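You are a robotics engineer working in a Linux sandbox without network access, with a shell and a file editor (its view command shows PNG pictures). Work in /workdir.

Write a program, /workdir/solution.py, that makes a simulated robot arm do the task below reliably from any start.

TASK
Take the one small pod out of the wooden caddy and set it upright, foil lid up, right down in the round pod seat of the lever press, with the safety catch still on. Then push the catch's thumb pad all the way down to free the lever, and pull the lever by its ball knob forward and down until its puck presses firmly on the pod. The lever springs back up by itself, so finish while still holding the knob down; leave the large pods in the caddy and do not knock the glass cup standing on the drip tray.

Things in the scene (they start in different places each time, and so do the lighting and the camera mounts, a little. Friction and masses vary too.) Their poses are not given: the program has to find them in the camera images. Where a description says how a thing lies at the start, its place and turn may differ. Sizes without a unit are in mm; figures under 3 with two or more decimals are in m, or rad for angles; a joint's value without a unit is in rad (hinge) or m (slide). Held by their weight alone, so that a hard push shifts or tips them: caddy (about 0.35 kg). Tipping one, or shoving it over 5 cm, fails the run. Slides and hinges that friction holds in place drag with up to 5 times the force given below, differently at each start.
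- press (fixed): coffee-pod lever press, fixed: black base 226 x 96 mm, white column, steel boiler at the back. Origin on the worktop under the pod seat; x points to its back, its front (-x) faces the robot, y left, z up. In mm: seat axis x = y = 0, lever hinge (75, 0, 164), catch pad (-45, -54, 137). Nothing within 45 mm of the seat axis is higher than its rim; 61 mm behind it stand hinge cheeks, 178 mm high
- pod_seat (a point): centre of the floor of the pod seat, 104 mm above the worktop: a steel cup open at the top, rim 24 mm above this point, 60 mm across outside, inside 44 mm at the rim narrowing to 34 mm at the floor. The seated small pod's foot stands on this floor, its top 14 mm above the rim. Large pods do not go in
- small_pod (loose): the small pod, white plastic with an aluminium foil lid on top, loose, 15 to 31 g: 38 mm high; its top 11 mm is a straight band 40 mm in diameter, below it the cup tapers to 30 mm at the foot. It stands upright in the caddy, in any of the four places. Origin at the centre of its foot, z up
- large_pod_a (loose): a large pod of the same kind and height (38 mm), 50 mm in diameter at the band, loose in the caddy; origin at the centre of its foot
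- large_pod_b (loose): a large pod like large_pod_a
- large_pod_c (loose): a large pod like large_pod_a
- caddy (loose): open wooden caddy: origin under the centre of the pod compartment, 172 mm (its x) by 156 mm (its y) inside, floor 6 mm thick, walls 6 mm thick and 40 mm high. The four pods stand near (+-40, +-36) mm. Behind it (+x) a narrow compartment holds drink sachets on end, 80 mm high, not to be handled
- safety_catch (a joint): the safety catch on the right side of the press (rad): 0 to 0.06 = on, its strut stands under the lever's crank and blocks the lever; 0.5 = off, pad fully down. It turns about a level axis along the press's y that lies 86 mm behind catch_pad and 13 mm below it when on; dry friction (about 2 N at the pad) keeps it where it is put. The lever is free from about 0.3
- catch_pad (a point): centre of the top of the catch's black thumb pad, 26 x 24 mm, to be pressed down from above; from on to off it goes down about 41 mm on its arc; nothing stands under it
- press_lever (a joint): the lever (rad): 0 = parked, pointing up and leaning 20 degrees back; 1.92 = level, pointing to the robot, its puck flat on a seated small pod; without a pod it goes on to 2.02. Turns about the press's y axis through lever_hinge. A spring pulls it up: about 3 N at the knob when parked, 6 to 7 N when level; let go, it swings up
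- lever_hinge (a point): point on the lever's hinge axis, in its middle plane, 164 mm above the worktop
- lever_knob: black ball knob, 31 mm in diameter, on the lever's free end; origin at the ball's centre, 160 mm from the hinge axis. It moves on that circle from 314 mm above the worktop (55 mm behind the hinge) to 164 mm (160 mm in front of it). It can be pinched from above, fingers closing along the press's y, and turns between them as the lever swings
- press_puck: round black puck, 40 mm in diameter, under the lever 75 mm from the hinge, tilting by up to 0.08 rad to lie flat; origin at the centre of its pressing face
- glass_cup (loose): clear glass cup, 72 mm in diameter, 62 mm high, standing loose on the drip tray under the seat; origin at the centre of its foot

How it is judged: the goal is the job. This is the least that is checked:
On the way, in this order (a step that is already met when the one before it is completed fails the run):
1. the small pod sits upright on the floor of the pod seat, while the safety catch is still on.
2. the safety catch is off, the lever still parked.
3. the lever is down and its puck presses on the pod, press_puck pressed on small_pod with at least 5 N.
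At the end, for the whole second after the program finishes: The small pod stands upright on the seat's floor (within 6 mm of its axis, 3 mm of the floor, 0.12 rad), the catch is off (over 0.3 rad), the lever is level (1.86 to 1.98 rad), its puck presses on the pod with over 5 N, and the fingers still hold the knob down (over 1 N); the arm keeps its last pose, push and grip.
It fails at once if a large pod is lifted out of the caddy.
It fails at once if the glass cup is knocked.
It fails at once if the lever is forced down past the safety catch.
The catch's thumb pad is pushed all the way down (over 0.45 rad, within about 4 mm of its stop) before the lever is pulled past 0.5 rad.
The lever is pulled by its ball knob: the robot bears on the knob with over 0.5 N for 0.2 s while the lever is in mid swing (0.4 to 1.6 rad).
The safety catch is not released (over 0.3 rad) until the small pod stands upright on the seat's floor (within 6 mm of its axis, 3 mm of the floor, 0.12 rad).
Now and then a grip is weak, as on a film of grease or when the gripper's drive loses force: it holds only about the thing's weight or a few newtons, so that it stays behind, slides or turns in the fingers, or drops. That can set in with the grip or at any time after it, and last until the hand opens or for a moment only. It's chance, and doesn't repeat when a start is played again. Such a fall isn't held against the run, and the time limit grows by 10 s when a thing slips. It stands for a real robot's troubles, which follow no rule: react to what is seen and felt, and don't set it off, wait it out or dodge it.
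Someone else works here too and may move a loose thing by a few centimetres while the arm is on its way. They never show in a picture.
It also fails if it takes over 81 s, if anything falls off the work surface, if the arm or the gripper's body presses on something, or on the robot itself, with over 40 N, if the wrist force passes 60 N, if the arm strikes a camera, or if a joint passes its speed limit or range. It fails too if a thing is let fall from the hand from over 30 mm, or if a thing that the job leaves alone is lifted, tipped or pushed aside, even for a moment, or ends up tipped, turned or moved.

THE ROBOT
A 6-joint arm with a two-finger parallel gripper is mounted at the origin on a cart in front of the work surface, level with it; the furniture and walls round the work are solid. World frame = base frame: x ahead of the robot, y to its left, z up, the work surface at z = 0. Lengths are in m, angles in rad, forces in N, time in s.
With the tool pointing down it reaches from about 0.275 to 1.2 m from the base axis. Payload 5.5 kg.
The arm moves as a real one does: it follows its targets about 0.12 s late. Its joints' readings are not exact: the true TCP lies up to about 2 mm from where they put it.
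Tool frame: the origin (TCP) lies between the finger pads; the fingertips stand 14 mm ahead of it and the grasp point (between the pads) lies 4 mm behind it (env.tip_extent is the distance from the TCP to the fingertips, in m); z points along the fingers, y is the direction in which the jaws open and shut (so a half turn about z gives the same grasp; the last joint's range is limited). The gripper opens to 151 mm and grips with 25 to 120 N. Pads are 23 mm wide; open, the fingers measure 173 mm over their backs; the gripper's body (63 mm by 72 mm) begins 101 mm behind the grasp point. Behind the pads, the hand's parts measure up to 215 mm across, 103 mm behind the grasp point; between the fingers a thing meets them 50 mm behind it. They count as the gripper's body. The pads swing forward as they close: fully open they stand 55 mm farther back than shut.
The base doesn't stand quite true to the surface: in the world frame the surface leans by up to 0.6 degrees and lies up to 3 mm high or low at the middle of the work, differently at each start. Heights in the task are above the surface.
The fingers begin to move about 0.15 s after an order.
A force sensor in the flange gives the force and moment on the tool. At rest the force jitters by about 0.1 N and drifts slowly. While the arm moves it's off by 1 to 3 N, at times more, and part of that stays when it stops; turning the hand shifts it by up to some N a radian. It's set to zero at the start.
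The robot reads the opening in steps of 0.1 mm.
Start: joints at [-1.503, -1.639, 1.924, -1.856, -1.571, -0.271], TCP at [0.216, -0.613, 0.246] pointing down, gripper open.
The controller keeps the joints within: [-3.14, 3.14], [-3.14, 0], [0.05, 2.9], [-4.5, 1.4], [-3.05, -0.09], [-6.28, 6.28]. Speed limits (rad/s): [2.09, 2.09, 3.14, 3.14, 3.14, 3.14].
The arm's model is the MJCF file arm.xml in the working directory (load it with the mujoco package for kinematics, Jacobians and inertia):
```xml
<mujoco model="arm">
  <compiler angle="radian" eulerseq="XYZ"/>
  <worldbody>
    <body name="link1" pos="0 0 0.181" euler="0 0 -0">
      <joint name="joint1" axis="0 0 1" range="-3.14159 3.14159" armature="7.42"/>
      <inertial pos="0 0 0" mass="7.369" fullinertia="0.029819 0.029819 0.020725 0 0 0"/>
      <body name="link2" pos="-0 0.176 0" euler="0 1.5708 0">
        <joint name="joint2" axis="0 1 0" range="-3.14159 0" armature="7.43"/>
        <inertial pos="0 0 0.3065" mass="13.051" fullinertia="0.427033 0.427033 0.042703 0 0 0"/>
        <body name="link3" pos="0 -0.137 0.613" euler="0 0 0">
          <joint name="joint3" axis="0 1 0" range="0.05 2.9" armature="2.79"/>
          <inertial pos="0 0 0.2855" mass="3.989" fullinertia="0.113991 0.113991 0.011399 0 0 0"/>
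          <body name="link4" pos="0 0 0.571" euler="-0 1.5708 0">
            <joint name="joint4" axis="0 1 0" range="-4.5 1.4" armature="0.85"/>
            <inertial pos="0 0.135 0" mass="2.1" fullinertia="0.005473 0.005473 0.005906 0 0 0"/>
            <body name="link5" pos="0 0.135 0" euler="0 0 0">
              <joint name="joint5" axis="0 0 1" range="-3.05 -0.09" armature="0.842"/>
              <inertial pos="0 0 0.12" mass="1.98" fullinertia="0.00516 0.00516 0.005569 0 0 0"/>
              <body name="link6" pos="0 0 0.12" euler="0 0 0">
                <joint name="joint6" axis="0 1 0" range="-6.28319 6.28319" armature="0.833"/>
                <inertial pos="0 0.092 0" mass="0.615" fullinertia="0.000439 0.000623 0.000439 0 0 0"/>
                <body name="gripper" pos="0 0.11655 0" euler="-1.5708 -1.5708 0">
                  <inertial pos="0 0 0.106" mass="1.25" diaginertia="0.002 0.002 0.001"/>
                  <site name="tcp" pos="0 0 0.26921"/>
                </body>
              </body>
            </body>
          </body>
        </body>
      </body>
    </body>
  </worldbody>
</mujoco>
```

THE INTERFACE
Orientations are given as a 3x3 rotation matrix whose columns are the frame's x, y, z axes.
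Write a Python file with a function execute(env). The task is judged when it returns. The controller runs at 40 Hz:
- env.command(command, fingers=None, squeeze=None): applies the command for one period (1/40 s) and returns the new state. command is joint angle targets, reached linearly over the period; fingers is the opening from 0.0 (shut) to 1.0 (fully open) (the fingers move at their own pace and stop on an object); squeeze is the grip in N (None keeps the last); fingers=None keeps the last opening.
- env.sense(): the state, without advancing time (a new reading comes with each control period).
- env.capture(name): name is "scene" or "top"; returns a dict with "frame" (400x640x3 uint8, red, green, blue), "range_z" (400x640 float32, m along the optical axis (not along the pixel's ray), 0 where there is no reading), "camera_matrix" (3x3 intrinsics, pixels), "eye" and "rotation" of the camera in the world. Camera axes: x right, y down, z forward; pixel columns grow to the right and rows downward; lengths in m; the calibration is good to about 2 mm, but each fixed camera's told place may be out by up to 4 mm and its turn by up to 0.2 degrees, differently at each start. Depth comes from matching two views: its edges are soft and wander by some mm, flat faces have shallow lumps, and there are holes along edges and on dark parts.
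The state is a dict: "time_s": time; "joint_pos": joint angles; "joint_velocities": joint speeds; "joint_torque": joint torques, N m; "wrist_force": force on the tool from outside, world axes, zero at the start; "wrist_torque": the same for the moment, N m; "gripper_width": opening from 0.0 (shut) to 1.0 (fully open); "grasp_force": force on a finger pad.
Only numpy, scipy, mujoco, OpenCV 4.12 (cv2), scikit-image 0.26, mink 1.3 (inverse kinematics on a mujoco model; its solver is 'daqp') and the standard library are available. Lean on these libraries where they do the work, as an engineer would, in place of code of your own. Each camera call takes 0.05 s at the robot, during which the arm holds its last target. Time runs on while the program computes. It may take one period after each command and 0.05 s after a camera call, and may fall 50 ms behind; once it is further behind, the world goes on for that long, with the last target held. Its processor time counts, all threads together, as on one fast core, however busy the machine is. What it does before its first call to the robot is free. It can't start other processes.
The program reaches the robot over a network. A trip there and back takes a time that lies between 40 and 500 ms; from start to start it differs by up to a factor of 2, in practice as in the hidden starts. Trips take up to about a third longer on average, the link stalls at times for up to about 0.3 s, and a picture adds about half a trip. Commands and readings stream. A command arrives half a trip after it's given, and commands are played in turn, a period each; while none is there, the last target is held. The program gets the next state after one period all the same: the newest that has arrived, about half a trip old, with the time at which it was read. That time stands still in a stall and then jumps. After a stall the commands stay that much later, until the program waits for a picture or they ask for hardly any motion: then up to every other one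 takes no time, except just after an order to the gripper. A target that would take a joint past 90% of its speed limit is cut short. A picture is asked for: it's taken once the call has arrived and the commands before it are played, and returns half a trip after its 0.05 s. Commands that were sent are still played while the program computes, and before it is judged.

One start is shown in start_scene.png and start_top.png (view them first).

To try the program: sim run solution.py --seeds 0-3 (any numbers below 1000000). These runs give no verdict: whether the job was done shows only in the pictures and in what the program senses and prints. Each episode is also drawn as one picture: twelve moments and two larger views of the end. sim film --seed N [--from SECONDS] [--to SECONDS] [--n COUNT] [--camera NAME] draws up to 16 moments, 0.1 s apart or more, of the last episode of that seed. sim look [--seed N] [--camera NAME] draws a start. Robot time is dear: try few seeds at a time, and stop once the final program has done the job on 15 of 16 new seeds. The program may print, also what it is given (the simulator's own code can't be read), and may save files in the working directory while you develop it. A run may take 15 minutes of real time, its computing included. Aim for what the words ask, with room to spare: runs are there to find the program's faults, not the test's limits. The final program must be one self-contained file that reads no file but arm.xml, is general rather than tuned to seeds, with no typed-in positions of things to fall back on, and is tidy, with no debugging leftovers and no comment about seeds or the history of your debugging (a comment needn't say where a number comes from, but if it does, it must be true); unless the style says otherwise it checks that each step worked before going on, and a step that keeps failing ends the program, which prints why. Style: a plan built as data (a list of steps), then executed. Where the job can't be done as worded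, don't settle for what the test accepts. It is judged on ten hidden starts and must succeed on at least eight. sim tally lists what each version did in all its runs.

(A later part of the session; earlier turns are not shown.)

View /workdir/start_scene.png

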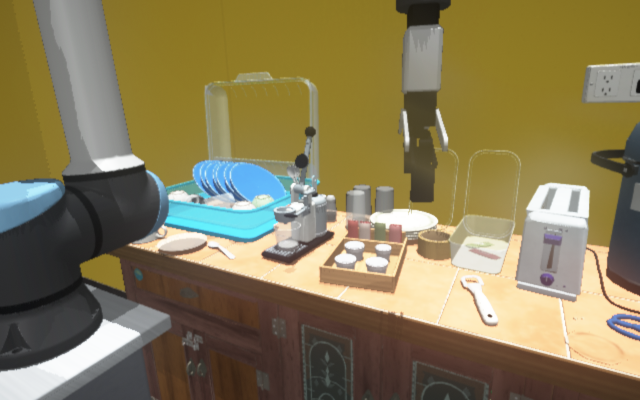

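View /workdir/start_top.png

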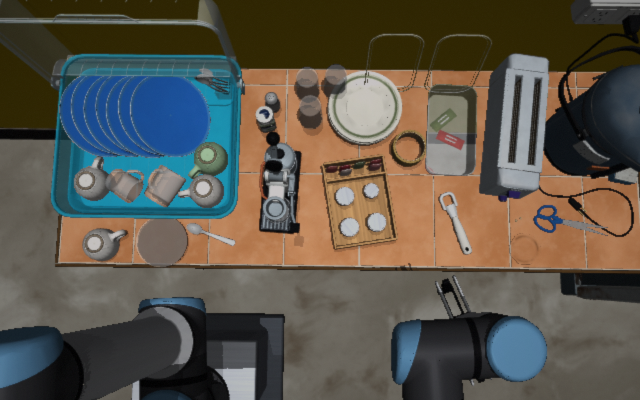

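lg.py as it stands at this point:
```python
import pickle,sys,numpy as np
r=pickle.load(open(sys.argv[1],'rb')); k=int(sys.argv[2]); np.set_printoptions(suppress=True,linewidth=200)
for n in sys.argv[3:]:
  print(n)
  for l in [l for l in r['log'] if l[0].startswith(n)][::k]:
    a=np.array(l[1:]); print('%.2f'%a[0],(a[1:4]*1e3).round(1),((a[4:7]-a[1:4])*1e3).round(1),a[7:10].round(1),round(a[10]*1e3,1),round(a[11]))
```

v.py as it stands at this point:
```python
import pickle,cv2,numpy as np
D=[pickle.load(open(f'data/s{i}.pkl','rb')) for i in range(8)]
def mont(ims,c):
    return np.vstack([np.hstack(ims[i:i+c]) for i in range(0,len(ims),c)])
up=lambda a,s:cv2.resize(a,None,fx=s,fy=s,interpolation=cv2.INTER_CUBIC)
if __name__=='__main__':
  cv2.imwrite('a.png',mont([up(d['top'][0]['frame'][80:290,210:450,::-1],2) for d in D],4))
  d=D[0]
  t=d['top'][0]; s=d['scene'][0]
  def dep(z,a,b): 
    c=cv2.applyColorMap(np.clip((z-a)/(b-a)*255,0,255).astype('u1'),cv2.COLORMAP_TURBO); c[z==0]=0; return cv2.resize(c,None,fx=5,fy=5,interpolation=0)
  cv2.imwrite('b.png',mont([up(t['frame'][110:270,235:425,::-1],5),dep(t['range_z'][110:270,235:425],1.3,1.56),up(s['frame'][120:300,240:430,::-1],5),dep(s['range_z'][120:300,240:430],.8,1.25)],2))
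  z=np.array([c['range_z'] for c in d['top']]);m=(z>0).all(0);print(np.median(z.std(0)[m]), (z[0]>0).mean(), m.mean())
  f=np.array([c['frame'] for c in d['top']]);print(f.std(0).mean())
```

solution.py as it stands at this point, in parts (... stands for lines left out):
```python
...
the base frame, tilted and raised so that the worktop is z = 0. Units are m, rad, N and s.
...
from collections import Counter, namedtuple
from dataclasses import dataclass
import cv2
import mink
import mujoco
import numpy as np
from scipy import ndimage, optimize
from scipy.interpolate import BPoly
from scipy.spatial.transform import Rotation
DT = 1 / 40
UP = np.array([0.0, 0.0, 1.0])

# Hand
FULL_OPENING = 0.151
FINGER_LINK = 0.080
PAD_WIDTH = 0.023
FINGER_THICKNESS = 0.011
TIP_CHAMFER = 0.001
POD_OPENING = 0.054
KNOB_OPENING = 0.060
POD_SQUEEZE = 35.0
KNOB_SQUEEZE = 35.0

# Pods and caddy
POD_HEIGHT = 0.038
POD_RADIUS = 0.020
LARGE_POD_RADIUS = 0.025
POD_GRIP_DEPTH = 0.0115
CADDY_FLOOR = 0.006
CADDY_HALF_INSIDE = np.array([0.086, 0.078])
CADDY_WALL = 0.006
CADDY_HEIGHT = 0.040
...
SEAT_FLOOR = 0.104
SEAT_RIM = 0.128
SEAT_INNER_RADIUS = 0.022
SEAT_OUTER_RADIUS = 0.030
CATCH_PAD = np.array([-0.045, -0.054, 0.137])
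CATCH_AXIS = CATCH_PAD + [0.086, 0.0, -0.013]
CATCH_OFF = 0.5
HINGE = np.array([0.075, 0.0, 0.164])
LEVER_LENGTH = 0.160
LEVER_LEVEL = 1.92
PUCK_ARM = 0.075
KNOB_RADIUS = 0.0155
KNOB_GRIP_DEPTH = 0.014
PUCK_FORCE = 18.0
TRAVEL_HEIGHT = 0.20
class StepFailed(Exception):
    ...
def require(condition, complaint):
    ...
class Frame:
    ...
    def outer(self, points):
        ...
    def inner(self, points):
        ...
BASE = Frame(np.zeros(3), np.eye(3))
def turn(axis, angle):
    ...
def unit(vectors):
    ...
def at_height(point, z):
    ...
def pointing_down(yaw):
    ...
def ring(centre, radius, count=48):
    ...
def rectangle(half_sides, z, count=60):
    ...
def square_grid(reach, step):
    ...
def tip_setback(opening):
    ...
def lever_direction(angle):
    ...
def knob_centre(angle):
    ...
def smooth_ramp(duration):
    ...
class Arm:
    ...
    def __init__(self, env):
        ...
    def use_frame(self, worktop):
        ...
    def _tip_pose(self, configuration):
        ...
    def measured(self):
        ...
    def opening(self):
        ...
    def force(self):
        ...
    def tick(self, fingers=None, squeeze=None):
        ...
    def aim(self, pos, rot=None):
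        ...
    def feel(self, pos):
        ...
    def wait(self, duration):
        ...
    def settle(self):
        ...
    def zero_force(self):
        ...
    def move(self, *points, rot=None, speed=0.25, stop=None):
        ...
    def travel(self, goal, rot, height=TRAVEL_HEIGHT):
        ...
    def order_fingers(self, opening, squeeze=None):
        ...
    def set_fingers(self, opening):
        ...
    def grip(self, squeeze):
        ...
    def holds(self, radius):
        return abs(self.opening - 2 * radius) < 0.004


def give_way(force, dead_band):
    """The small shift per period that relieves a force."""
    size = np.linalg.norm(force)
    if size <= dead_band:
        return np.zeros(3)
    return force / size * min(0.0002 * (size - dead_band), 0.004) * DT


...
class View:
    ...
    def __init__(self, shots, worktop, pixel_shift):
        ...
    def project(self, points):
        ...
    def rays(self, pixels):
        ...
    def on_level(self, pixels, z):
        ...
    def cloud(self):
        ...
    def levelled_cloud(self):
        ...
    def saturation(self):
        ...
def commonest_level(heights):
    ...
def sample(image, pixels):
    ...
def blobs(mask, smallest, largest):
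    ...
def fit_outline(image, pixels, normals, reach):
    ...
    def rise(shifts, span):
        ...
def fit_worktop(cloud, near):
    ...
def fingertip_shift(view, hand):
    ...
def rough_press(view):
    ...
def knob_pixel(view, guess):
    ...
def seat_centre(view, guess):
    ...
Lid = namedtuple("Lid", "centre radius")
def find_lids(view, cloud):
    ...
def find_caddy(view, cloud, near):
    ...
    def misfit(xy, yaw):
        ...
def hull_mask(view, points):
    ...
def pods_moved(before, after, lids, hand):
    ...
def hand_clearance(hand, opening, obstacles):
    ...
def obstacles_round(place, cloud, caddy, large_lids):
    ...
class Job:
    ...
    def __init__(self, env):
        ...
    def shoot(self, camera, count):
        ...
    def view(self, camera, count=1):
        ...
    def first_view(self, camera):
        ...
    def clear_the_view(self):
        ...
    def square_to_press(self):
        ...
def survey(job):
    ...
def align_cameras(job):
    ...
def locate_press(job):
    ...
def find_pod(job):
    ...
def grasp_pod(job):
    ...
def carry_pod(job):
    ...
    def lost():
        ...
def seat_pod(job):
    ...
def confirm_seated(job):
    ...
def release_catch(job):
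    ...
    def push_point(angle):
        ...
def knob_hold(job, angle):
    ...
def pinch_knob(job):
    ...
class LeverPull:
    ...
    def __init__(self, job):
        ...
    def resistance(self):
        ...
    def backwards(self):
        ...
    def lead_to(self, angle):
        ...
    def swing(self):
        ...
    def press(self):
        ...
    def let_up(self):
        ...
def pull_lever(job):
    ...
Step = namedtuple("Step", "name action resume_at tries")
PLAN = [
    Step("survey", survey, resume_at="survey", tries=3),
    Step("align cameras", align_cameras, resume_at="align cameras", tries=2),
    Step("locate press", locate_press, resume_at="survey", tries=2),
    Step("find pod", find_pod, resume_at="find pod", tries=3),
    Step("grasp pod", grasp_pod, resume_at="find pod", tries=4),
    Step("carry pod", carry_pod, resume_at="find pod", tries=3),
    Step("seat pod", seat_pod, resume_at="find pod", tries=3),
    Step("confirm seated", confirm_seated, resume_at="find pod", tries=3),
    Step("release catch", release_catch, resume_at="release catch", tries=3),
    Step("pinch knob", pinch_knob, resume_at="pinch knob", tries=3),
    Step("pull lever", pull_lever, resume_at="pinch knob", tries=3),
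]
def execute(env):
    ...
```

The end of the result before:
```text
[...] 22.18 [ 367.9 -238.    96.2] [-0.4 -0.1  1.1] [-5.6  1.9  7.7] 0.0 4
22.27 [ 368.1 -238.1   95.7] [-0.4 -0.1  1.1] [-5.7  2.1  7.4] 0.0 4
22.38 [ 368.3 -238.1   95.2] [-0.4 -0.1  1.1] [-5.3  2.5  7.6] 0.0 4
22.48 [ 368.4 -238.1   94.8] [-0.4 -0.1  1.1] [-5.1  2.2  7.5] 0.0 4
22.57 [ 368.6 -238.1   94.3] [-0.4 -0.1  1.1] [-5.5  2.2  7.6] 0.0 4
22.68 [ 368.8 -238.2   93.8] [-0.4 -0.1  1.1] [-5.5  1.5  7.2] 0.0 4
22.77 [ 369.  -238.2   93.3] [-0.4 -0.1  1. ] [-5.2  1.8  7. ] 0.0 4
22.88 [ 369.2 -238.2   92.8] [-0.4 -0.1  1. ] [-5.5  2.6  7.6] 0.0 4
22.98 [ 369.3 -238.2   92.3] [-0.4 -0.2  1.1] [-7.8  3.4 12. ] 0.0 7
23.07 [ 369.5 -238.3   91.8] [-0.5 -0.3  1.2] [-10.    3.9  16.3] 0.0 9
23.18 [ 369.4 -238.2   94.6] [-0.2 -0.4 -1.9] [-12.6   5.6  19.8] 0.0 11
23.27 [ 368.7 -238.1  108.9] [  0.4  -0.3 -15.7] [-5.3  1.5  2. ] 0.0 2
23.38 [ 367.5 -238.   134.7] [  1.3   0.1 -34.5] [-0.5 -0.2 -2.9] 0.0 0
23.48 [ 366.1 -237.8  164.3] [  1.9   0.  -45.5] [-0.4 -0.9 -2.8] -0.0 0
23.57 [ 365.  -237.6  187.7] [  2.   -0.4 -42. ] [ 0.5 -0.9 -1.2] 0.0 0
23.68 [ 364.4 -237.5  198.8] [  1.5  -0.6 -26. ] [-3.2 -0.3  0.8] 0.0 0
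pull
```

```bash
cd /workdir; sim film --seed 0 --from 26.9 --to 27.3 --n 2; sim film --seed 0 --from 13 --to 23 --n 6
```

View /workdir/pics/film_11_0.png

```text
picture: /workdir/pics/part_0_0.png
picture: /workdir/pics/part_1_0.png
```

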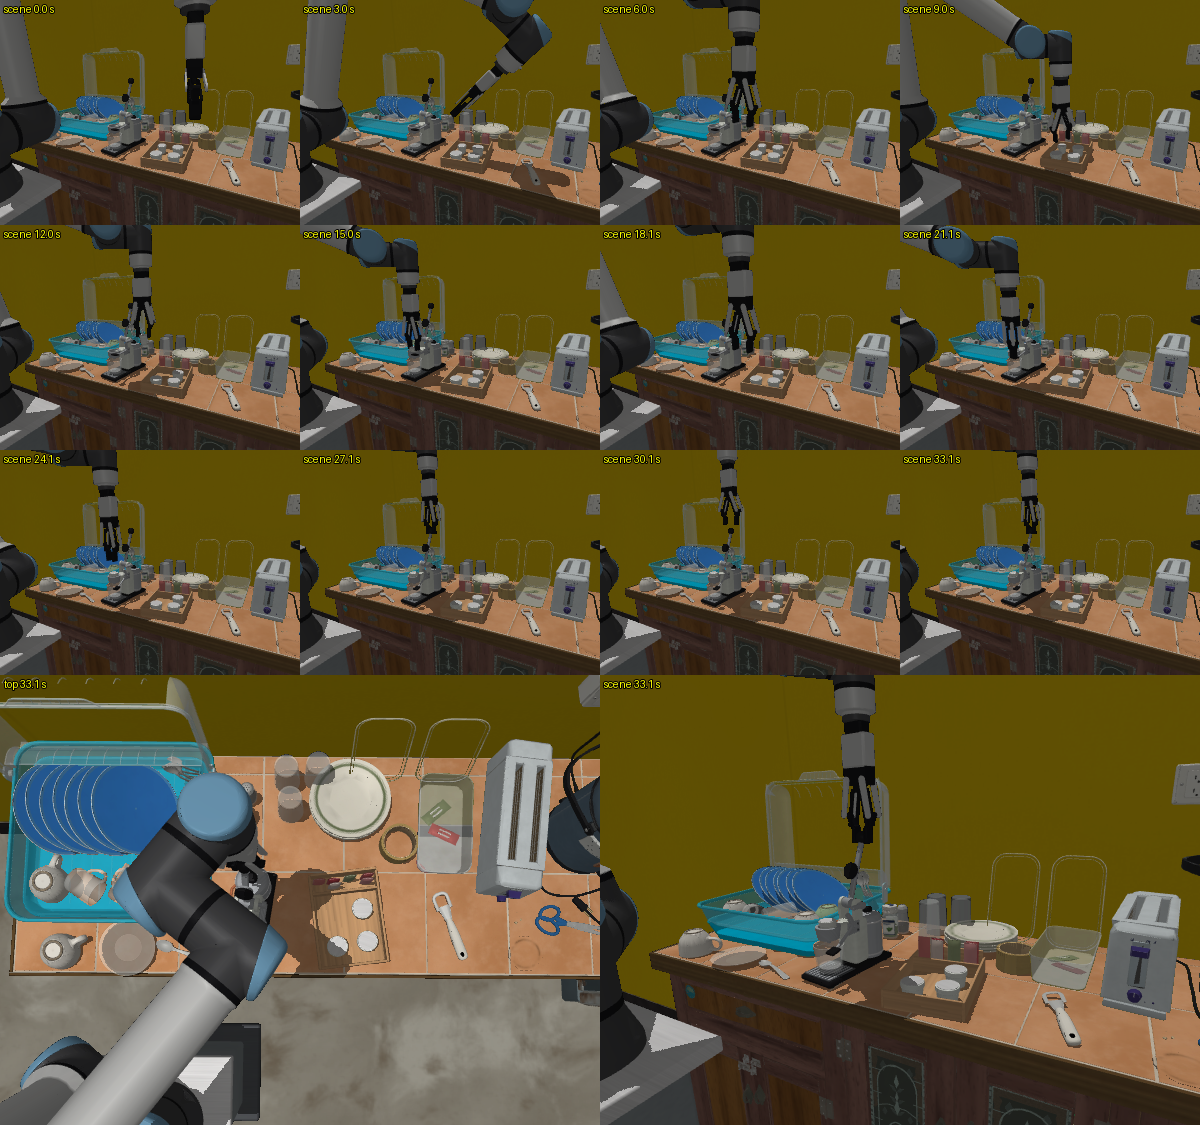

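```bash
cd /workdir; python - <<'E'
s=open('solution.py').read()
s=s.replace("return abs(self.opening - 2 * radius) < 0.004","return abs(self.opening + PAD_GIVE - 2 * radius) < 0.0045")
s=s.replace("TIP_CHAMFER = 0.001\n","TIP_CHAMFER = 0.001\nPAD_GIVE = 0.003  # a squeezed thing reads about this much narrower than it is\n")
s=s.replace("min(0.0002 * (size","min(0.0004 * (size")
open('solution.py','w').write(s)
E
cat solution.py tail.py > dev.py; sim run dev.py --seeds 0-3;python lg.py data/r_407644.pkl 4 pull
```

```text
seed 0: ran (41.69 s, 0.15 s of it while the program computed)
  peaks (forces smoothed over 0.04 s; joint_speed as a share of its limit): {'wrist_N': 27.96, 'joint_speed': 0.6}
  printed:
      0.6 s  survey: done
          fingertip_shift (array([ 0.2 , -1.25]), 138)
          fingertip_shift (array([ 2.  , -0.05]), 105)
          fingertip_shift (array([ 0.35, -1.35]), 126)
          fingertip_shift (array([ 1.95, -0.2 ]), 83)
          fingertip_shift (array([ 0.  , -1.35]), 135)
          fingertip_shift (array([ 1.8 , -0.55]), 95)
      4.4 s  align cameras: done
      4.4 s  locate press: seat at [ 0.4268 -0.19  ], turned -0.144 rad
      7.0 s  find pod: at [ 0.4927 -0.3966  0.044 ], 9.3 mm of room
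     10.8 s  grasp pod: the fingers closed to 40.0 mm
     11.1 s  carry pod: FAILED, the pod stayed behind
     13.5 s  find pod: at [ 0.4926 -0.3966  0.044 ], 9.5 mm of room
     17.1 s  grasp pod: the fingers closed to 37.3 mm
     18.9 s  carry pod: done
     22.1 s  seat pod: touched down +0.9 mm from the expected height
     24.4 s  confirm seated: the seat's content tops out -1.3 mm from a seated pod's lid
     30.6 s  release catch: stopped -1.1 mm from the expected stop with 15.2 N, dragged with 7.2 N
     34.0 s  pinch knob: the fingers closed to 26.7 mm
     40.3 s  pull lever: at 1.935 rad, the puck presses with about 18 N
    data/r_407644.pkl [-0.     -0.      0.0056] [-5.0e-04 -5.5e-03  1.0e+00]
seed 1: ran (41.28 s, 0.17 s of it while the program computed)
  peaks (forces smoothed over 0.04 s; joint_speed as a share of its limit): {'wrist_N': 18.61, 'joint_speed': 0.51}
  printed:
      0.6 s  survey: done
          fingertip_shift (array([-1.85,  0.75]), 125)
          fingertip_shift (array([1.5 , 0.75]), 139)
          fingertip_shift (array([-1.5,  1. ]), 135)
          fingertip_shift (array([1.5 , 0.45]), 108)
          fingertip_shift (array([-1.45,  1.  ]), 138)
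          fingertip_shift (array([1.7 , 0.55]), 112)
      4.3 s  align cameras: done
      4.3 s  locate press: seat at [ 0.4653 -0.191 ], turned 0.205 rad
      7.1 s  find pod: at [ 0.4179 -0.4442  0.044 ], 9.1 mm of room
     10.5 s  grasp pod: the fingers closed to 39.6 mm
     10.8 s  carry pod: FAILED, the pod stayed behind
     12.9 s  find pod: at [ 0.4174 -0.443   0.044 ], 9.1 mm of room
     16.1 s  grasp pod: the fingers closed to 37.3 mm
     18.0 s  carry pod: done
     22.1 s  seat pod: touched down -3.6 mm from the expected height
     24.3 s  confirm seated: the seat's content tops out -1.6 mm from a seated pod's lid
     30.3 s  release catch: stopped -1.5 mm from the expected stop with 11.7 N, dragged with 3.0 N
     33.6 s  pinch knob: the fingers closed to 26.7 mm
     39.9 s  pull lever: at 1.934 rad, the puck presses with about 18 N
    data/r_551319.pkl [ 0.    -0.     0.006] [ 0.0083 -0.0015  1.    ]
seed 2: ran (34.59 s, 0.14 s of it while the program computed)
  peaks (forces smoothed over 0.04 s; joint_speed as a share of its limit): {'wrist_N': 24.05, 'joint_speed': 0.53}
  printed:
      0.5 s  survey: done
          fingertip_shift (array([-0.15, -1.65]), 141)
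          fingertip_shift (array([-0.5,  1. ]), 141)
          fingertip_shift (array([ 0.  , -1.75]), 157)
          fingertip_shift (array([-0.35,  0.85]), 109)
          fingertip_shift (array([-0.15, -1.6 ]), 128)
          fingertip_shift (array([-0.45,  0.75]), 110)
      4.2 s  align cameras: done
      4.2 s  locate press: seat at [ 0.4529 -0.1952], turned -0.116 rad
      6.8 s  find pod: at [ 0.4214 -0.3663  0.044 ], 9.4 mm of room
     10.2 s  grasp pod: the fingers closed to 37.2 mm
     11.8 s  carry pod: done
     15.0 s  seat pod: touched down +0.4 mm from the expected height
     17.3 s  confirm seated: the seat's content tops out +1.2 mm from a seated pod's lid
     23.5 s  release catch: stopped -2.0 mm from the expected stop with 15.9 N, dragged with 6.9 N
     26.8 s  pinch knob: the fingers closed to 26.7 mm
     33.2 s  pull lever: at 1.935 rad, the puck presses with about 20 N
    data/r_245974.pkl [-0.     -0.      0.0026] [-0.003  -0.0088  1.    ]
seed 3: ran (8.53 s, 0.07 s of it while the program computed)
  peaks (forces smoothed over 0.04 s; joint_speed as a share of its limit): {'wrist_N': 2.27, 'joint_speed': 0.37}
  printed:
      0.5 s  survey: done
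          fingertip_shift (array([-1.75, -0.15]), 136)
          fingertip_shift (array([0.05, 0.4 ]), 117)
          fingertip_shift (array([ 0.4 , -0.05]), 156)
          fingertip_shift (array([-0.05,  0.4 ]), 91)
          fingertip_shift (array([ 1.6, -0.2]), 148)
          fingertip_shift (array([0.1 , 0.55]), 107)
      4.1 s  align cameras: FAILED, the top camera does not show the fingertips clearly
          fingertip_shift (array([-1.65, -0.15]), 136)
          fingertip_shift (array([0.15, 0.45]), 119)
          fingertip_shift (array([ 0.4 , -0.05]), 155)
          fingertip_shift (array([-0.05,  0.4 ]), 91)
          fingertip_shift (array([ 1.6, -0.2]), 148)
          fingertip_shift (array([0.1 , 0.55]), 108)
      7.2 s  align cameras: FAILED, the top camera does not show the fingertips clearly
    Giving up: 'align cameras' failed 2 times.
    data/r_277230.pkl [-0.     -0.     -0.0049] [-8.9e-03 -2.0e-04  1.0e+00]
seed 0 drawn, picture: /workdir/pics/film_15_0.png
seed 1 drawn, picture: /workdir/pics/film_15_1.png
seed 2 drawn, picture: /workdir/pics/film_15_2.png
seed 3 drawn, picture: /workdir/pics/film_15_3.png
4 run
pull
33.98 [ 555.2 -208.5  298.8] [ 0.1 -0.2  0.4] [-1.1 -0.6  3.9] 26.7 36
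34.08 [ 555.1 -208.5  298.9] [ 0.2 -0.2  0.3] [-1.2 -0.4  4. ] 26.7 36
34.17 [ 554.6 -208.5  299.1] [ 0.8 -0.3  0.1] [-0.9 -0.5  4.1] 26.7 36
34.27 [ 553.3 -208.3  299.5] [ 1.8 -0.5 -0.2] [ 1.3 -1.6  2.2] 26.7 36
34.38 [ 551.1 -207.9  300.3] [ 3.4 -0.7 -0.8] [ 3.8 -2.3  0.7] 26.7 36
34.48 [ 547.7 -207.5  301.4] [ 5.2 -0.9 -1.3] [ 3.5 -2.   0.5] 26.7 36
34.58 [ 543.1 -206.8  302.7] [ 7.3 -1.2 -1.8] [ 3.4 -2.3  0.7] 26.7 36
34.67 [ 537.1 -205.9  304.3] [ 9.6 -1.6 -2.2] [ 3.6 -1.2  1.2] 26.7 36
34.77 [ 529.7 -204.9  305.8] [12.  -1.9 -2.3] [ 4.5 -1.5  0.7] 26.7 36
34.88 [ 520.8 -203.6  307.2] [14.5 -2.3 -2.1] [ 4.2 -0.5  0.8] 26.7 36
34.98 [ 510.6 -202.1  308.2] [17.  -2.6 -1.5] [ 4.2 -1.7  0.9] 26.7 36
35.08 [ 499.  -200.4  308.5] [19.3 -3.  -0.5] [ 5.3 -1.8  1.1] 26.7 36
35.17 [ 486.4 -198.6  307.8] [21.4 -3.3  1. ] [ 4.3 -1.7  2.5] 26.7 36
35.27 [ 472.8 -196.6  305.9] [23.1 -3.5  2.9] [ 3.5 -1.3  2.8] 26.7 36
35.38 [ 458.7 -194.6  302.6] [24.4 -3.8  5.2] [ 4.9 -0.2  3.6] 26.7 36
35.48 [ 444.3 -192.5  297.8] [25.1 -3.9  7.8] [ 2.9 -0.2  5.4] 26.7 36
35.58 [ 430.  -190.4  291.5] [25.2 -3.9 10.6] [3.9 0.1 7.1] 26.7 37
35.67 [ 416.2 -188.4  283.6] [24.7 -3.9 13.3] [2.7 1.7 8.8] 26.7 37
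35.77 [ 403.1 -186.5  274.4] [23.6 -3.8 15.8] [1.8 2.3 9.7] 26.7 37
35.88 [ 391.1 -184.7  264.1] [21.9 -3.6 17.9] [-0.6  2.2 10.5] 26.7 37
35.98 [ 380.4 -183.1  252.9] [19.8 -3.3 19.6] [-0.7  1.8 10.7] 26.7 37
36.08 [ 371.2 -181.7  241.1] [17.4 -2.9 20.7] [-1.1  2.4  9.9] 26.7 37
36.17 [ 363.5 -180.6  229.2] [14.8 -2.5 21.2] [-1.4  1.   8.8] 26.7 37
36.27 [ 357.3 -179.7  217.4] [12.2 -2.1 21.1] [-1.8  1.3  8.1] 26.7 37
36.38 [ 352.5 -179.   206.1] [ 9.7 -1.8 20.5] [-2.1  0.1  8. ] 26.7 37
36.48 [ 349.  -178.5  195.7] [ 7.4 -1.4 19.3] [-1.3  1.1  7.9] 26.7 37
36.58 [ 346.4 -178.1  186.3] [ 5.4 -1.1 17.6] [-2.6  1.1  8. ] 26.7 37
36.67 [ 344.7 -177.8  178.1] [ 3.8 -0.9 15.6] [-2.6  0.3  7.3] 26.7 37
36.77 [ 343.6 -177.7  171.3] [ 2.6 -0.7 13.4] [-3.2  1.1  8.1] 26.7 37
36.88 [ 342.9 -177.6  165.8] [ 1.7 -0.6 11.2] [-3.  -0.2  7.3] 26.7 37
36.98 [ 342.5 -177.5  161.6] [ 1.1 -0.5  8.8] [-2.8  0.1  7.5] 26.7 37
37.08 [ 342.3 -177.5  158.6] [ 0.6 -0.5  6.6] [-3.3 -0.5  7.6] 26.7 37
37.17 [ 342.2 -177.5  156.8] [ 0.4 -0.4  4.6] [-3.2 -0.7  7.7] 26.7 37
37.27 [ 342.2 -177.5  155.9] [ 0.2 -0.4  2.9] [-3.3 -1.   7.7] 26.7 37
37.38 [ 342.2 -177.5  155.5] [ 0.2 -0.4  1.6] [-2.9 -0.8  7.8] 26.7 37
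37.48 [ 342.2 -177.5  155.5] [ 0.1 -0.4  0.9] [-3.  -0.7  7.6] 26.7 37
37.58 [ 342.2 -177.5  155.5] [ 0.1 -0.4  0.6] [-3.3 -0.6  7.8] 26.7 37
37.67 [ 342.2 -177.5  155.5] [ 0.1 -0.4  0.5] [-3.3 -0.6  7.9] 26.7 37
37.77 [ 342.2 -177.5  155.5] [ 0.1 -0.4  0.5] [-3.4 -0.6  7.9] 26.7 37
37.88 [ 342.1 -177.5  155.2] [ 0.1 -0.4  0.9] [-3.4 -0.6  7.8] 26.7 37
37.98 [ 342.1 -177.5  154.8] [ 0.1 -0.4  1.2] [-3.4 -0.6  7.9] 26.7 37
38.08 [ 342.1 -177.5  154.4] [ 0.1 -0.4  1.2] [-3.7 -0.1  7.8] 26.7 37
38.17 [ 342.1 -177.5  154. ] [ 0.1 -0.4  1.2] [-3.5 -0.8  7.7] 26.7 37
38.27 [ 342.1 -177.5  153.6] [ 0.1 -0.4  1.2] [-3.1 -0.6  7.4] 26.7 37
38.38 [ 342.1 -177.5  153.2] [ 0.1 -0.4  1.2] [-3.1 -0.8  7.6] 26.7 37
38.48 [ 342.1 -177.5  152.8] [ 0.1 -0.4  1.2] [-3.  -0.5  7.7] 26.7 37
38.58 [ 342.1 -177.5  152.4] [ 0.1 -0.4  1.2] [-3.1 -0.3  7.7] 26.7 37
38.67 [ 342.1 -177.5  152. ] [ 0.1 -0.4  1.2] [-3.3  0.2  7.3] 26.7 37
38.77 [ 342.1 -177.5  151.5] [ 0.1 -0.4  1.2] [-3.3 -0.2  7.5] 26.7 37
38.88 [ 342.  -177.5  151.1] [ 0.1 -0.4  1.3] [-3.4 -0.1  7.4] 26.7 37
38.98 [ 342.  -177.5  150.7] [ 0.1 -0.4  1.2] [-3.3  0.3  7.3] 26.7 37
39.08 [ 342.  -177.5  150.3] [ 0.1 -0.4  1.2] [-3.6  0.5  7.4] 26.7 37
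39.17 [ 342.  -177.5  149.9] [ 0.1 -0.4  1.2] [-3.9  0.9  7.5] 26.7 37
39.27 [ 342.  -177.5  149.5] [ 0.1 -0.4  1.2] [-3.8  0.5  7.4] 26.7 37
39.38 [ 342.  -177.5  149. ] [ 0.1 -0.4  1.2] [-3.9  0.9  7.7] 26.7 37
39.48 [ 342.  -177.5  148.6] [ 0.1 -0.4  1.2] [-4.   0.7  7.6] 26.7 37
39.58 [ 342.  -177.5  148.2] [ 0.1 -0.4  1.2] [-3.5  0.9  7.2] 26.7 37
39.67 [ 342.  -177.5  147.8] [ 0.1 -0.4  1.2] [-3.9  0.8  7.9] 26.7 37
39.77 [ 342.  -177.5  147.4] [ 0.1 -0.4  1.2] [-4.1  0.7  8.1] 26.7 37
39.88 [ 342.  -177.5  147. ] [ 0.1 -0.4  1.2] [-3.9  1.   7.7] 26.7 37
39.98 [ 342.  -177.4  146.7] [ 0.1 -0.5  1.2] [-5.7  2.6 12.5] 26.7 38
40.08 [ 341.9 -177.4  146.6] [ 0.2 -0.6  1.1] [-7.6  4.3 16.3] 26.7 38
40.17 [ 341.8 -177.3  146.7] [ 0.4 -0.7  1. ] [-7.4  4.9 18. ] 26.7 38
40.27 [ 341.6 -177.2  146.8] [ 0.5 -0.8  0.9] [-6.   4.1 17.1] 26.7 38
```

```bash
cd /workdir; python lg.py data/r_551319.pkl 4 grasp carry seat | awk 'NR>22'; cat > o3.py <<'E'
from v import *
import sys
ims=[]
for f in sys.argv[1:]:
  r=pickle.load(open(f,'rb'))
  ims+=[up(c['frame'][140:250,280:410,::-1],5) for s,n,c in r['shots'] if s=='align cameras' and n=='top'][:3]
cv2.imwrite('a.png',mont(ims,3))
E
python o3.py data/r_277230.pkl data/r_551319.pkl
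```

View /workdir/a.png

```text
9.30 [ 417.9 -444.2   39.5] [ 0.  -0.1  8. ] [ 0.6  1.3 -0. ] 54.1 0
9.40 [ 417.9 -444.2   34.9] [ 0.  -0.   7.2] [-0.   0.6 -0.9] 54.1 0
9.50 [ 417.9 -444.2   31.7] [-0.   0.   5.4] [ 0.7  0.1 -0.5] 54.1 0
9.60 [ 417.9 -444.2   30.2] [-0.  0.  3.] [0.4 0.9 0.1] 54.1 0
9.70 [ 417.9 -444.2   30. ] [-0.1  0.1  1. ] [0.8 0.6 0.2] 54.1 0
9.80 [ 417.9 -444.2   30. ] [-0.   0.1  0.2] [-0.1  0.3  0.5] 54.1 0
9.90 [ 417.9 -444.2   30. ] [-0.  0.  0.] [-0.   0.3  0.3] 53.4 0
10.00 [ 417.9 -444.2   30. ] [ 0. -0.  0.] [-1.7  3.9 18. ] 38.5 17
10.10 [ 417.9 -444.2   30. ] [ 0.2 -0.4  0.4] [-0.5  1.6  6.8] 37.3 35
10.20 [ 417.9 -444.2   30. ] [ 0.2 -0.4  0.4] [0.4 0.2 3.6] 37.2 36
10.30 [ 417.9 -444.2   30. ] [ 0.1 -0.1  0.1] [ 0.5  0.3 -0.2] 39.6 4
10.40 [ 417.9 -444.2   30. ] [ 0. -0.  0.] [0.4 0.5 0.3] 39.6 1
12.88 [ 285.2 -437.   200. ] [-0. -0.  0.] [ 1.7 -1.   0.5] 54.1 0
12.98 [ 289.9 -437.2  200. ] [-4.7  0.2  0. ] [ 1.5 -1.1  0.4] 54.1 0
13.08 [ 308.1 -438.   200. ] [-20.1   0.9  -0. ] [-0.6 -0.3 -0.3] 54.1 0
13.18 [ 338.2 -439.4  199.5] [-37.9   1.6   0.6] [-1.2 -0.2 -0. ] 54.1 0
13.28 [ 370.9 -440.9  196.4] [-46.2   1.7   3.5] [ 0.9  0.3 -0.1] 54.1 0
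13.38 [ 396.3 -442.   186.6] [-40.7   1.2  11.5] [ 1.4 -0.3 -0.2] 54.1 0
13.48 [ 410.5 -442.7  165.6] [-26.6   0.5  25.8] [ 1.8 -1.5  1.6] 54.1 0
13.58 [ 416.  -442.9  133.9] [-12.6  -0.2  41.5] [ 1.5 -0.9  1.9] 54.1 0
13.68 [ 417.3 -443.    99.1] [-4.1 -0.6 49.4] [ 2.7 -1.1  0.7] 54.1 0
13.78 [ 417.4 -443.    72.7] [-0.8 -0.5 42.5] [ 0.8 -1.1 -0.5] 54.1 0
13.88 [ 417.4 -443.    61.2] [-0.2  0.1 23.9] [ 1.5 -1.3 -2.3] 54.1 0
13.98 [ 417.4 -443.    60. ] [-0.4  0.6  6.9] [ 0.8  0.4 -1.8] 54.1 0
14.08 [ 417.4 -443.    60. ] [-0.3  0.5  0.9] [ 1.   0.3 -0.7] 54.1 0
14.18 [ 417.4 -443.    60. ] [-0.1  0.2  0. ] [1.2 0.1 0.3] 54.1 0
14.28 [ 417.4 -443.    60. ] [-0.  0. -0.] [0.7 0.5 0.2] 54.1 0
14.38 [ 417.4 -443.    60. ] [ 0.  0. -0.] [0.5 0.2 0. ] 54.1 0
14.59 [ 417.4 -443.    59.7] [-0.  -0.   0.3] [ 0.   0.1 -0.1] 54.1 0
14.69 [ 417.4 -443.    58.2] [ 0.  -0.   1.6] [-0.  -0.1 -0.1] 54.1 0
14.79 [ 417.4 -443.    55.1] [ 0.  -0.1  3.8] [ 0.2 -0.4  0.2] 54.1 0
14.89 [ 417.4 -443.    50.4] [ 0.  -0.1  6.1] [-0.  0.  0.] 54.1 0
14.99 [ 417.4 -443.    45. ] [ 0.  -0.1  7.6] [ 0.1 -0.6  0.4] 54.1 0
15.09 [ 417.4 -443.    39.5] [ 0.  -0.1  8. ] [-0.  -1.1  0.5] 54.1 0
15.19 [ 417.4 -443.    34.9] [ 0.  -0.   7.2] [-0.1 -0.5 -0.9] 54.1 0
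15.29 [ 417.4 -443.    31.7] [-0.   0.   5.4] [-0.5  0.3 -1. ] 54.1 0
15.39 [ 417.4 -443.    30.2] [-0.   0.1  3. ] [ 0.2 -0.5 -0.4] 54.1 0
15.49 [ 417.4 -443.    30. ] [-0.   0.1  1. ] [ 0.2 -0.6 -0.4] 54.1 0
15.59 [ 417.4 -443.    30. ] [-0.   0.1  0.2] [-0.1 -0.6 -0.8] 54.1 0
15.69 [ 417.4 -443.    30. ] [-0.  0.  0.] [ 0.1 -0.5 -0.7] 53.4 0
15.79 [ 417.4 -443.    30. ] [ 0. -0.  0.] [-2.1  2.9 18.2] 38.5 17
15.89 [ 417.4 -443.    30. ] [ 0.2 -0.4  0.4] [-0.7  0.5  5.1] 37.3 36
15.99 [ 417.4 -443.    30. ] [ 0.2 -0.4  0.4] [-0.5  0.4  5.2] 37.3 36
carry
10.50 [ 417.9 -444.2   30. ] [ 0.  -0.  -0.1] [0.2 0.3 0.4] 39.6 1
10.60 [ 417.9 -444.2   36.2] [-0.   0.  -6.1] [ 0.8  0.2 -0.4] 39.6 1
10.70 [ 417.9 -444.2   54.4] [ -0.2   0.4 -21.1] [ 0.3  0.1 -2.3] 39.5 1
10.80 [ 417.9 -444.2   75.9] [ -0.2   0.5 -29.8] [-0.1  1.1 -2.5] 30.0 0
16.17 [ 417.4 -443.    33.4] [ 0.2 -0.4 -3. ] [-0.4  0.2  4.5] 37.3 35
16.27 [ 417.4 -443.    49. ] [ -0.1   0.2 -17.2] [-0.5  0.7 -2.9] 37.3 36
16.37 [ 417.4 -443.    70.9] [ -0.3   0.6 -29. ] [-0.5 -0.6 -2.9] 37.3 36
16.47 [ 417.4 -443.    86.5] [ -0.1   0.2 -25.7] [-0.5 -0.2 -2.2] 37.3 36
16.57 [ 417.4 -443.    90. ] [  0.2  -0.4 -10.9] [-0.8 -0.5  0.3] 37.3 36
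16.67 [ 417.4 -443.    90.9] [ 0.3 -0.5 -2.8] [-0.5 -0.5  0.7] 37.3 36
16.77 [ 417.4 -443.    96.5] [ 0.1 -0.2 -6.2] [-0.3 -0.5 -1.2] 37.3 36
16.87 [ 417.5 -442.9  108.8] [ -0.1   0.1 -14.9] [ 0.4  0.2 -2.6] 37.3 36
16.97 [ 417.5 -442.5  126.8] [ -0.3  -0.2 -23.7] [-0.5 -1.3 -0.9] 37.3 36
17.07 [ 417.9 -440.4  147.3] [ -0.6  -2.1 -28.9] [-0.7 -0.3 -2.3] 37.3 36
17.17 [ 419.1 -434.   166.1] [ -1.4  -7.3 -28.4] [ 0.7  0.  -0.8] 37.3 36
17.27 [ 421.9 -419.7  180.1] [ -3.1 -17.3 -22.9] [-0.2 -3.1 -0.9] 37.3 36
17.37 [ 426.7 -394.1  187.9] [ -5.8 -32.2 -14.5] [ 0.2 -3.5 -0.9] 37.3 36
17.47 [ 433.8 -356.6  190.2] [ -8.9 -49.2  -6. ] [ 1.1 -3.4  0.5] 37.3 36
17.57 [ 442.5 -310.8  188.7] [-11.4 -63.    0.3] [-0.1 -3.  -0.3] 37.3 36
17.67 [ 451.4 -264.2  185.7] [-12.  -67.7   3.8] [ 0.4 -2.6 -0.1] 37.3 36
17.77 [ 458.7 -225.6  182.7] [-10.6 -60.3   4.5] [-0.2 -0.7 -0.1] 37.3 36
17.87 [ 463.3 -201.3  180.8] [ -7.5 -42.7   3.4] [ 2.8  0.5 -0.1] 37.3 36
17.97 [ 465.1 -191.9  180.1] [ -3.7 -21.6   1.8] [ 2.1  1.5 -1.1] 37.3 36
seat
18.07 [ 465.3 -191.   179.9] [-1.1 -6.2  0.6] [ 1.8  1.1 -0.3] 37.3 36
18.17 [ 465.3 -191.   172.5] [-0.2 -1.1  7.5] [ 1.  -1.5  0.4] 37.3 36
18.27 [ 465.3 -191.   162.8] [ 0.3 -0.3 13.2] [ 1.5 -1.7  1.1] 37.3 36
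18.37 [ 465.3 -191.   162. ] [ 0.  -0.   5.1] [ 1.1 -1.6 -1.6] 37.3 36
18.47 [ 465.3 -191.   162. ] [-0.2  0.2  0.7] [ 0.5 -1.8 -0.8] 37.3 36
18.57 [ 465.3 -191.   162. ] [-0.1  0.1  0. ] [ 0.3 -1.6 -0.3] 37.3 36
18.67 [ 465.3 -191.   162. ] [-0.  0. -0.] [ 0.6 -1.7 -0.6] 37.3 36
18.77 [ 465.3 -191.   161.3] [-0.   0.   0.6] [0.1 0.2 0.1] 37.3 36
18.87 [ 465.3 -191.   158.8] [ 0.  -0.   2.8] [ 0.  -0.3  1. ] 38.8 12
18.97 [ 465.3 -191.   156.3] [ 0.  -0.   3.6] [ 0.2 -0.6  0.3] 39.2 5
19.07 [ 465.3 -191.   153.8] [-0.  -0.   3.7] [-0.1 -0.8 -0.1] 39.4 5
19.17 [ 465.3 -191.   151.3] [-0.   0.   3.7] [-0.3 -0.8  0.5] 39.4 5
19.27 [ 465.3 -191.   148.8] [-0.   0.   3.7] [ 0.5 -0.4  0. ] 39.4 5
19.37 [ 465.3 -191.   146.3] [-0.   0.   3.7] [ 0.9 -0.3 -0.1] 39.4 5
19.47 [ 465.3 -191.   143.8] [-0.   0.   3.7] [ 0.2 -0.7  0.1] 39.4 5
19.57 [ 465.3 -191.   141.3] [-0.   0.   3.7] [ 0.3 -0.4  0. ] 39.4 5
19.67 [ 465.3 -191.   138.9] [-0.   0.   3.6] [-0.7 -0.   0.3] 39.4 5
19.77 [ 465.3 -191.   136.7] [-0.   0.   3.3] [-0.  -0.6 -0.4] 39.4 5
19.87 [ 465.3 -191.   135. ] [-0.   0.   2.7] [ 0.2 -0.6 -0.4] 39.4 5
19.97 [ 465.3 -191.   133.6] [-0.   0.   2.2] [0.3 0.1 0.2] 39.4 5
20.07 [ 465.3 -191.   132.5] [-0.   0.   1.8] [-0.6 -0.4  0. ] 39.4 5
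20.17 [ 465.3 -191.   131.5] [-0.   0.   1.5] [-0.   0.2 -0.1] 39.4 5
20.27 [ 465.3 -191.   130.8] [-0.   0.   1.2] [ 0.1  0.1 -0.3] 39.4 5
20.37 [ 465.3 -191.   130.2] [-0.  0.  1.] [-0.1 -0.1 -0.3] 39.4 5
20.47 [ 465.3 -191.   129.7] [-0.   0.   0.8] [ 0.2 -0.2 -0.5] 39.4 5
20.57 [ 465.3 -191.   129.2] [-0.   0.   0.7] [ 0.3 -0.4 -0. ] 39.4 5
20.67 [ 465.3 -191.   128.7] [-0.   0.   0.7] [ 0.3 -0.6  0.1] 39.4 5
20.77 [ 465.3 -191.   128.2] [-0.  -0.   0.7] [-0.1 -0.8  0.7] 39.4 5
20.87 [ 465.3 -191.   127.7] [-0.   0.   0.7] [-0.1 -1.   0.2] 39.4 5
20.97 [ 465.3 -191.   127.2] [-0.  -0.   0.7] [-0.  -0.5  0.8] 39.4 5
21.07 [ 465.3 -191.   126.7] [-0.   0.   0.7] [ 0.1 -0.4  1.1] 39.4 5
21.17 [ 465.3 -191.   126.2] [ 0.  -0.   0.8] [ 0.4 -0.5  0.7] 39.4 5
21.27 [ 465.3 -191.   125.7] [ 0.  -0.   0.8] [ 0.6 -0.3  0.5] 39.4 5
21.37 [ 465.3 -191.   125.2] [ 0.  -0.   0.8] [ 0.5 -0.3  0.8] 39.4 5
21.47 [ 465.3 -191.   124.7] [ 0.  -0.   0.8] [ 0.1 -0.2  0.9] 39.4 5
21.57 [ 465.3 -191.   124.2] [ 0.  -0.   0.8] [ 0.2 -0.3  1.1] 39.4 5
21.67 [ 465.3 -191.   123.7] [ 0.  -0.   0.8] [ 0.1 -0.2  1.3] 39.4 5
21.77 [ 465.3 -191.   124.3] [ 0.2 -0.2 -0.1] [-0.   0.1  7.7] 39.5 5
21.87 [ 465.3 -191.   124.3] [ 0.2 -0.2  0. ] [ 0.2 -0.3  2.2] 39.5 2
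21.97 [ 465.3 -191.   124.3] [ 0.1 -0.1  0. ] [ 0.1 -0.   0.5] 40.0 0
22.07 [ 465.3 -191.   124.3] [ 0.  0. -0.] [ 0.4 -0.   0.5] 53.5 0
```

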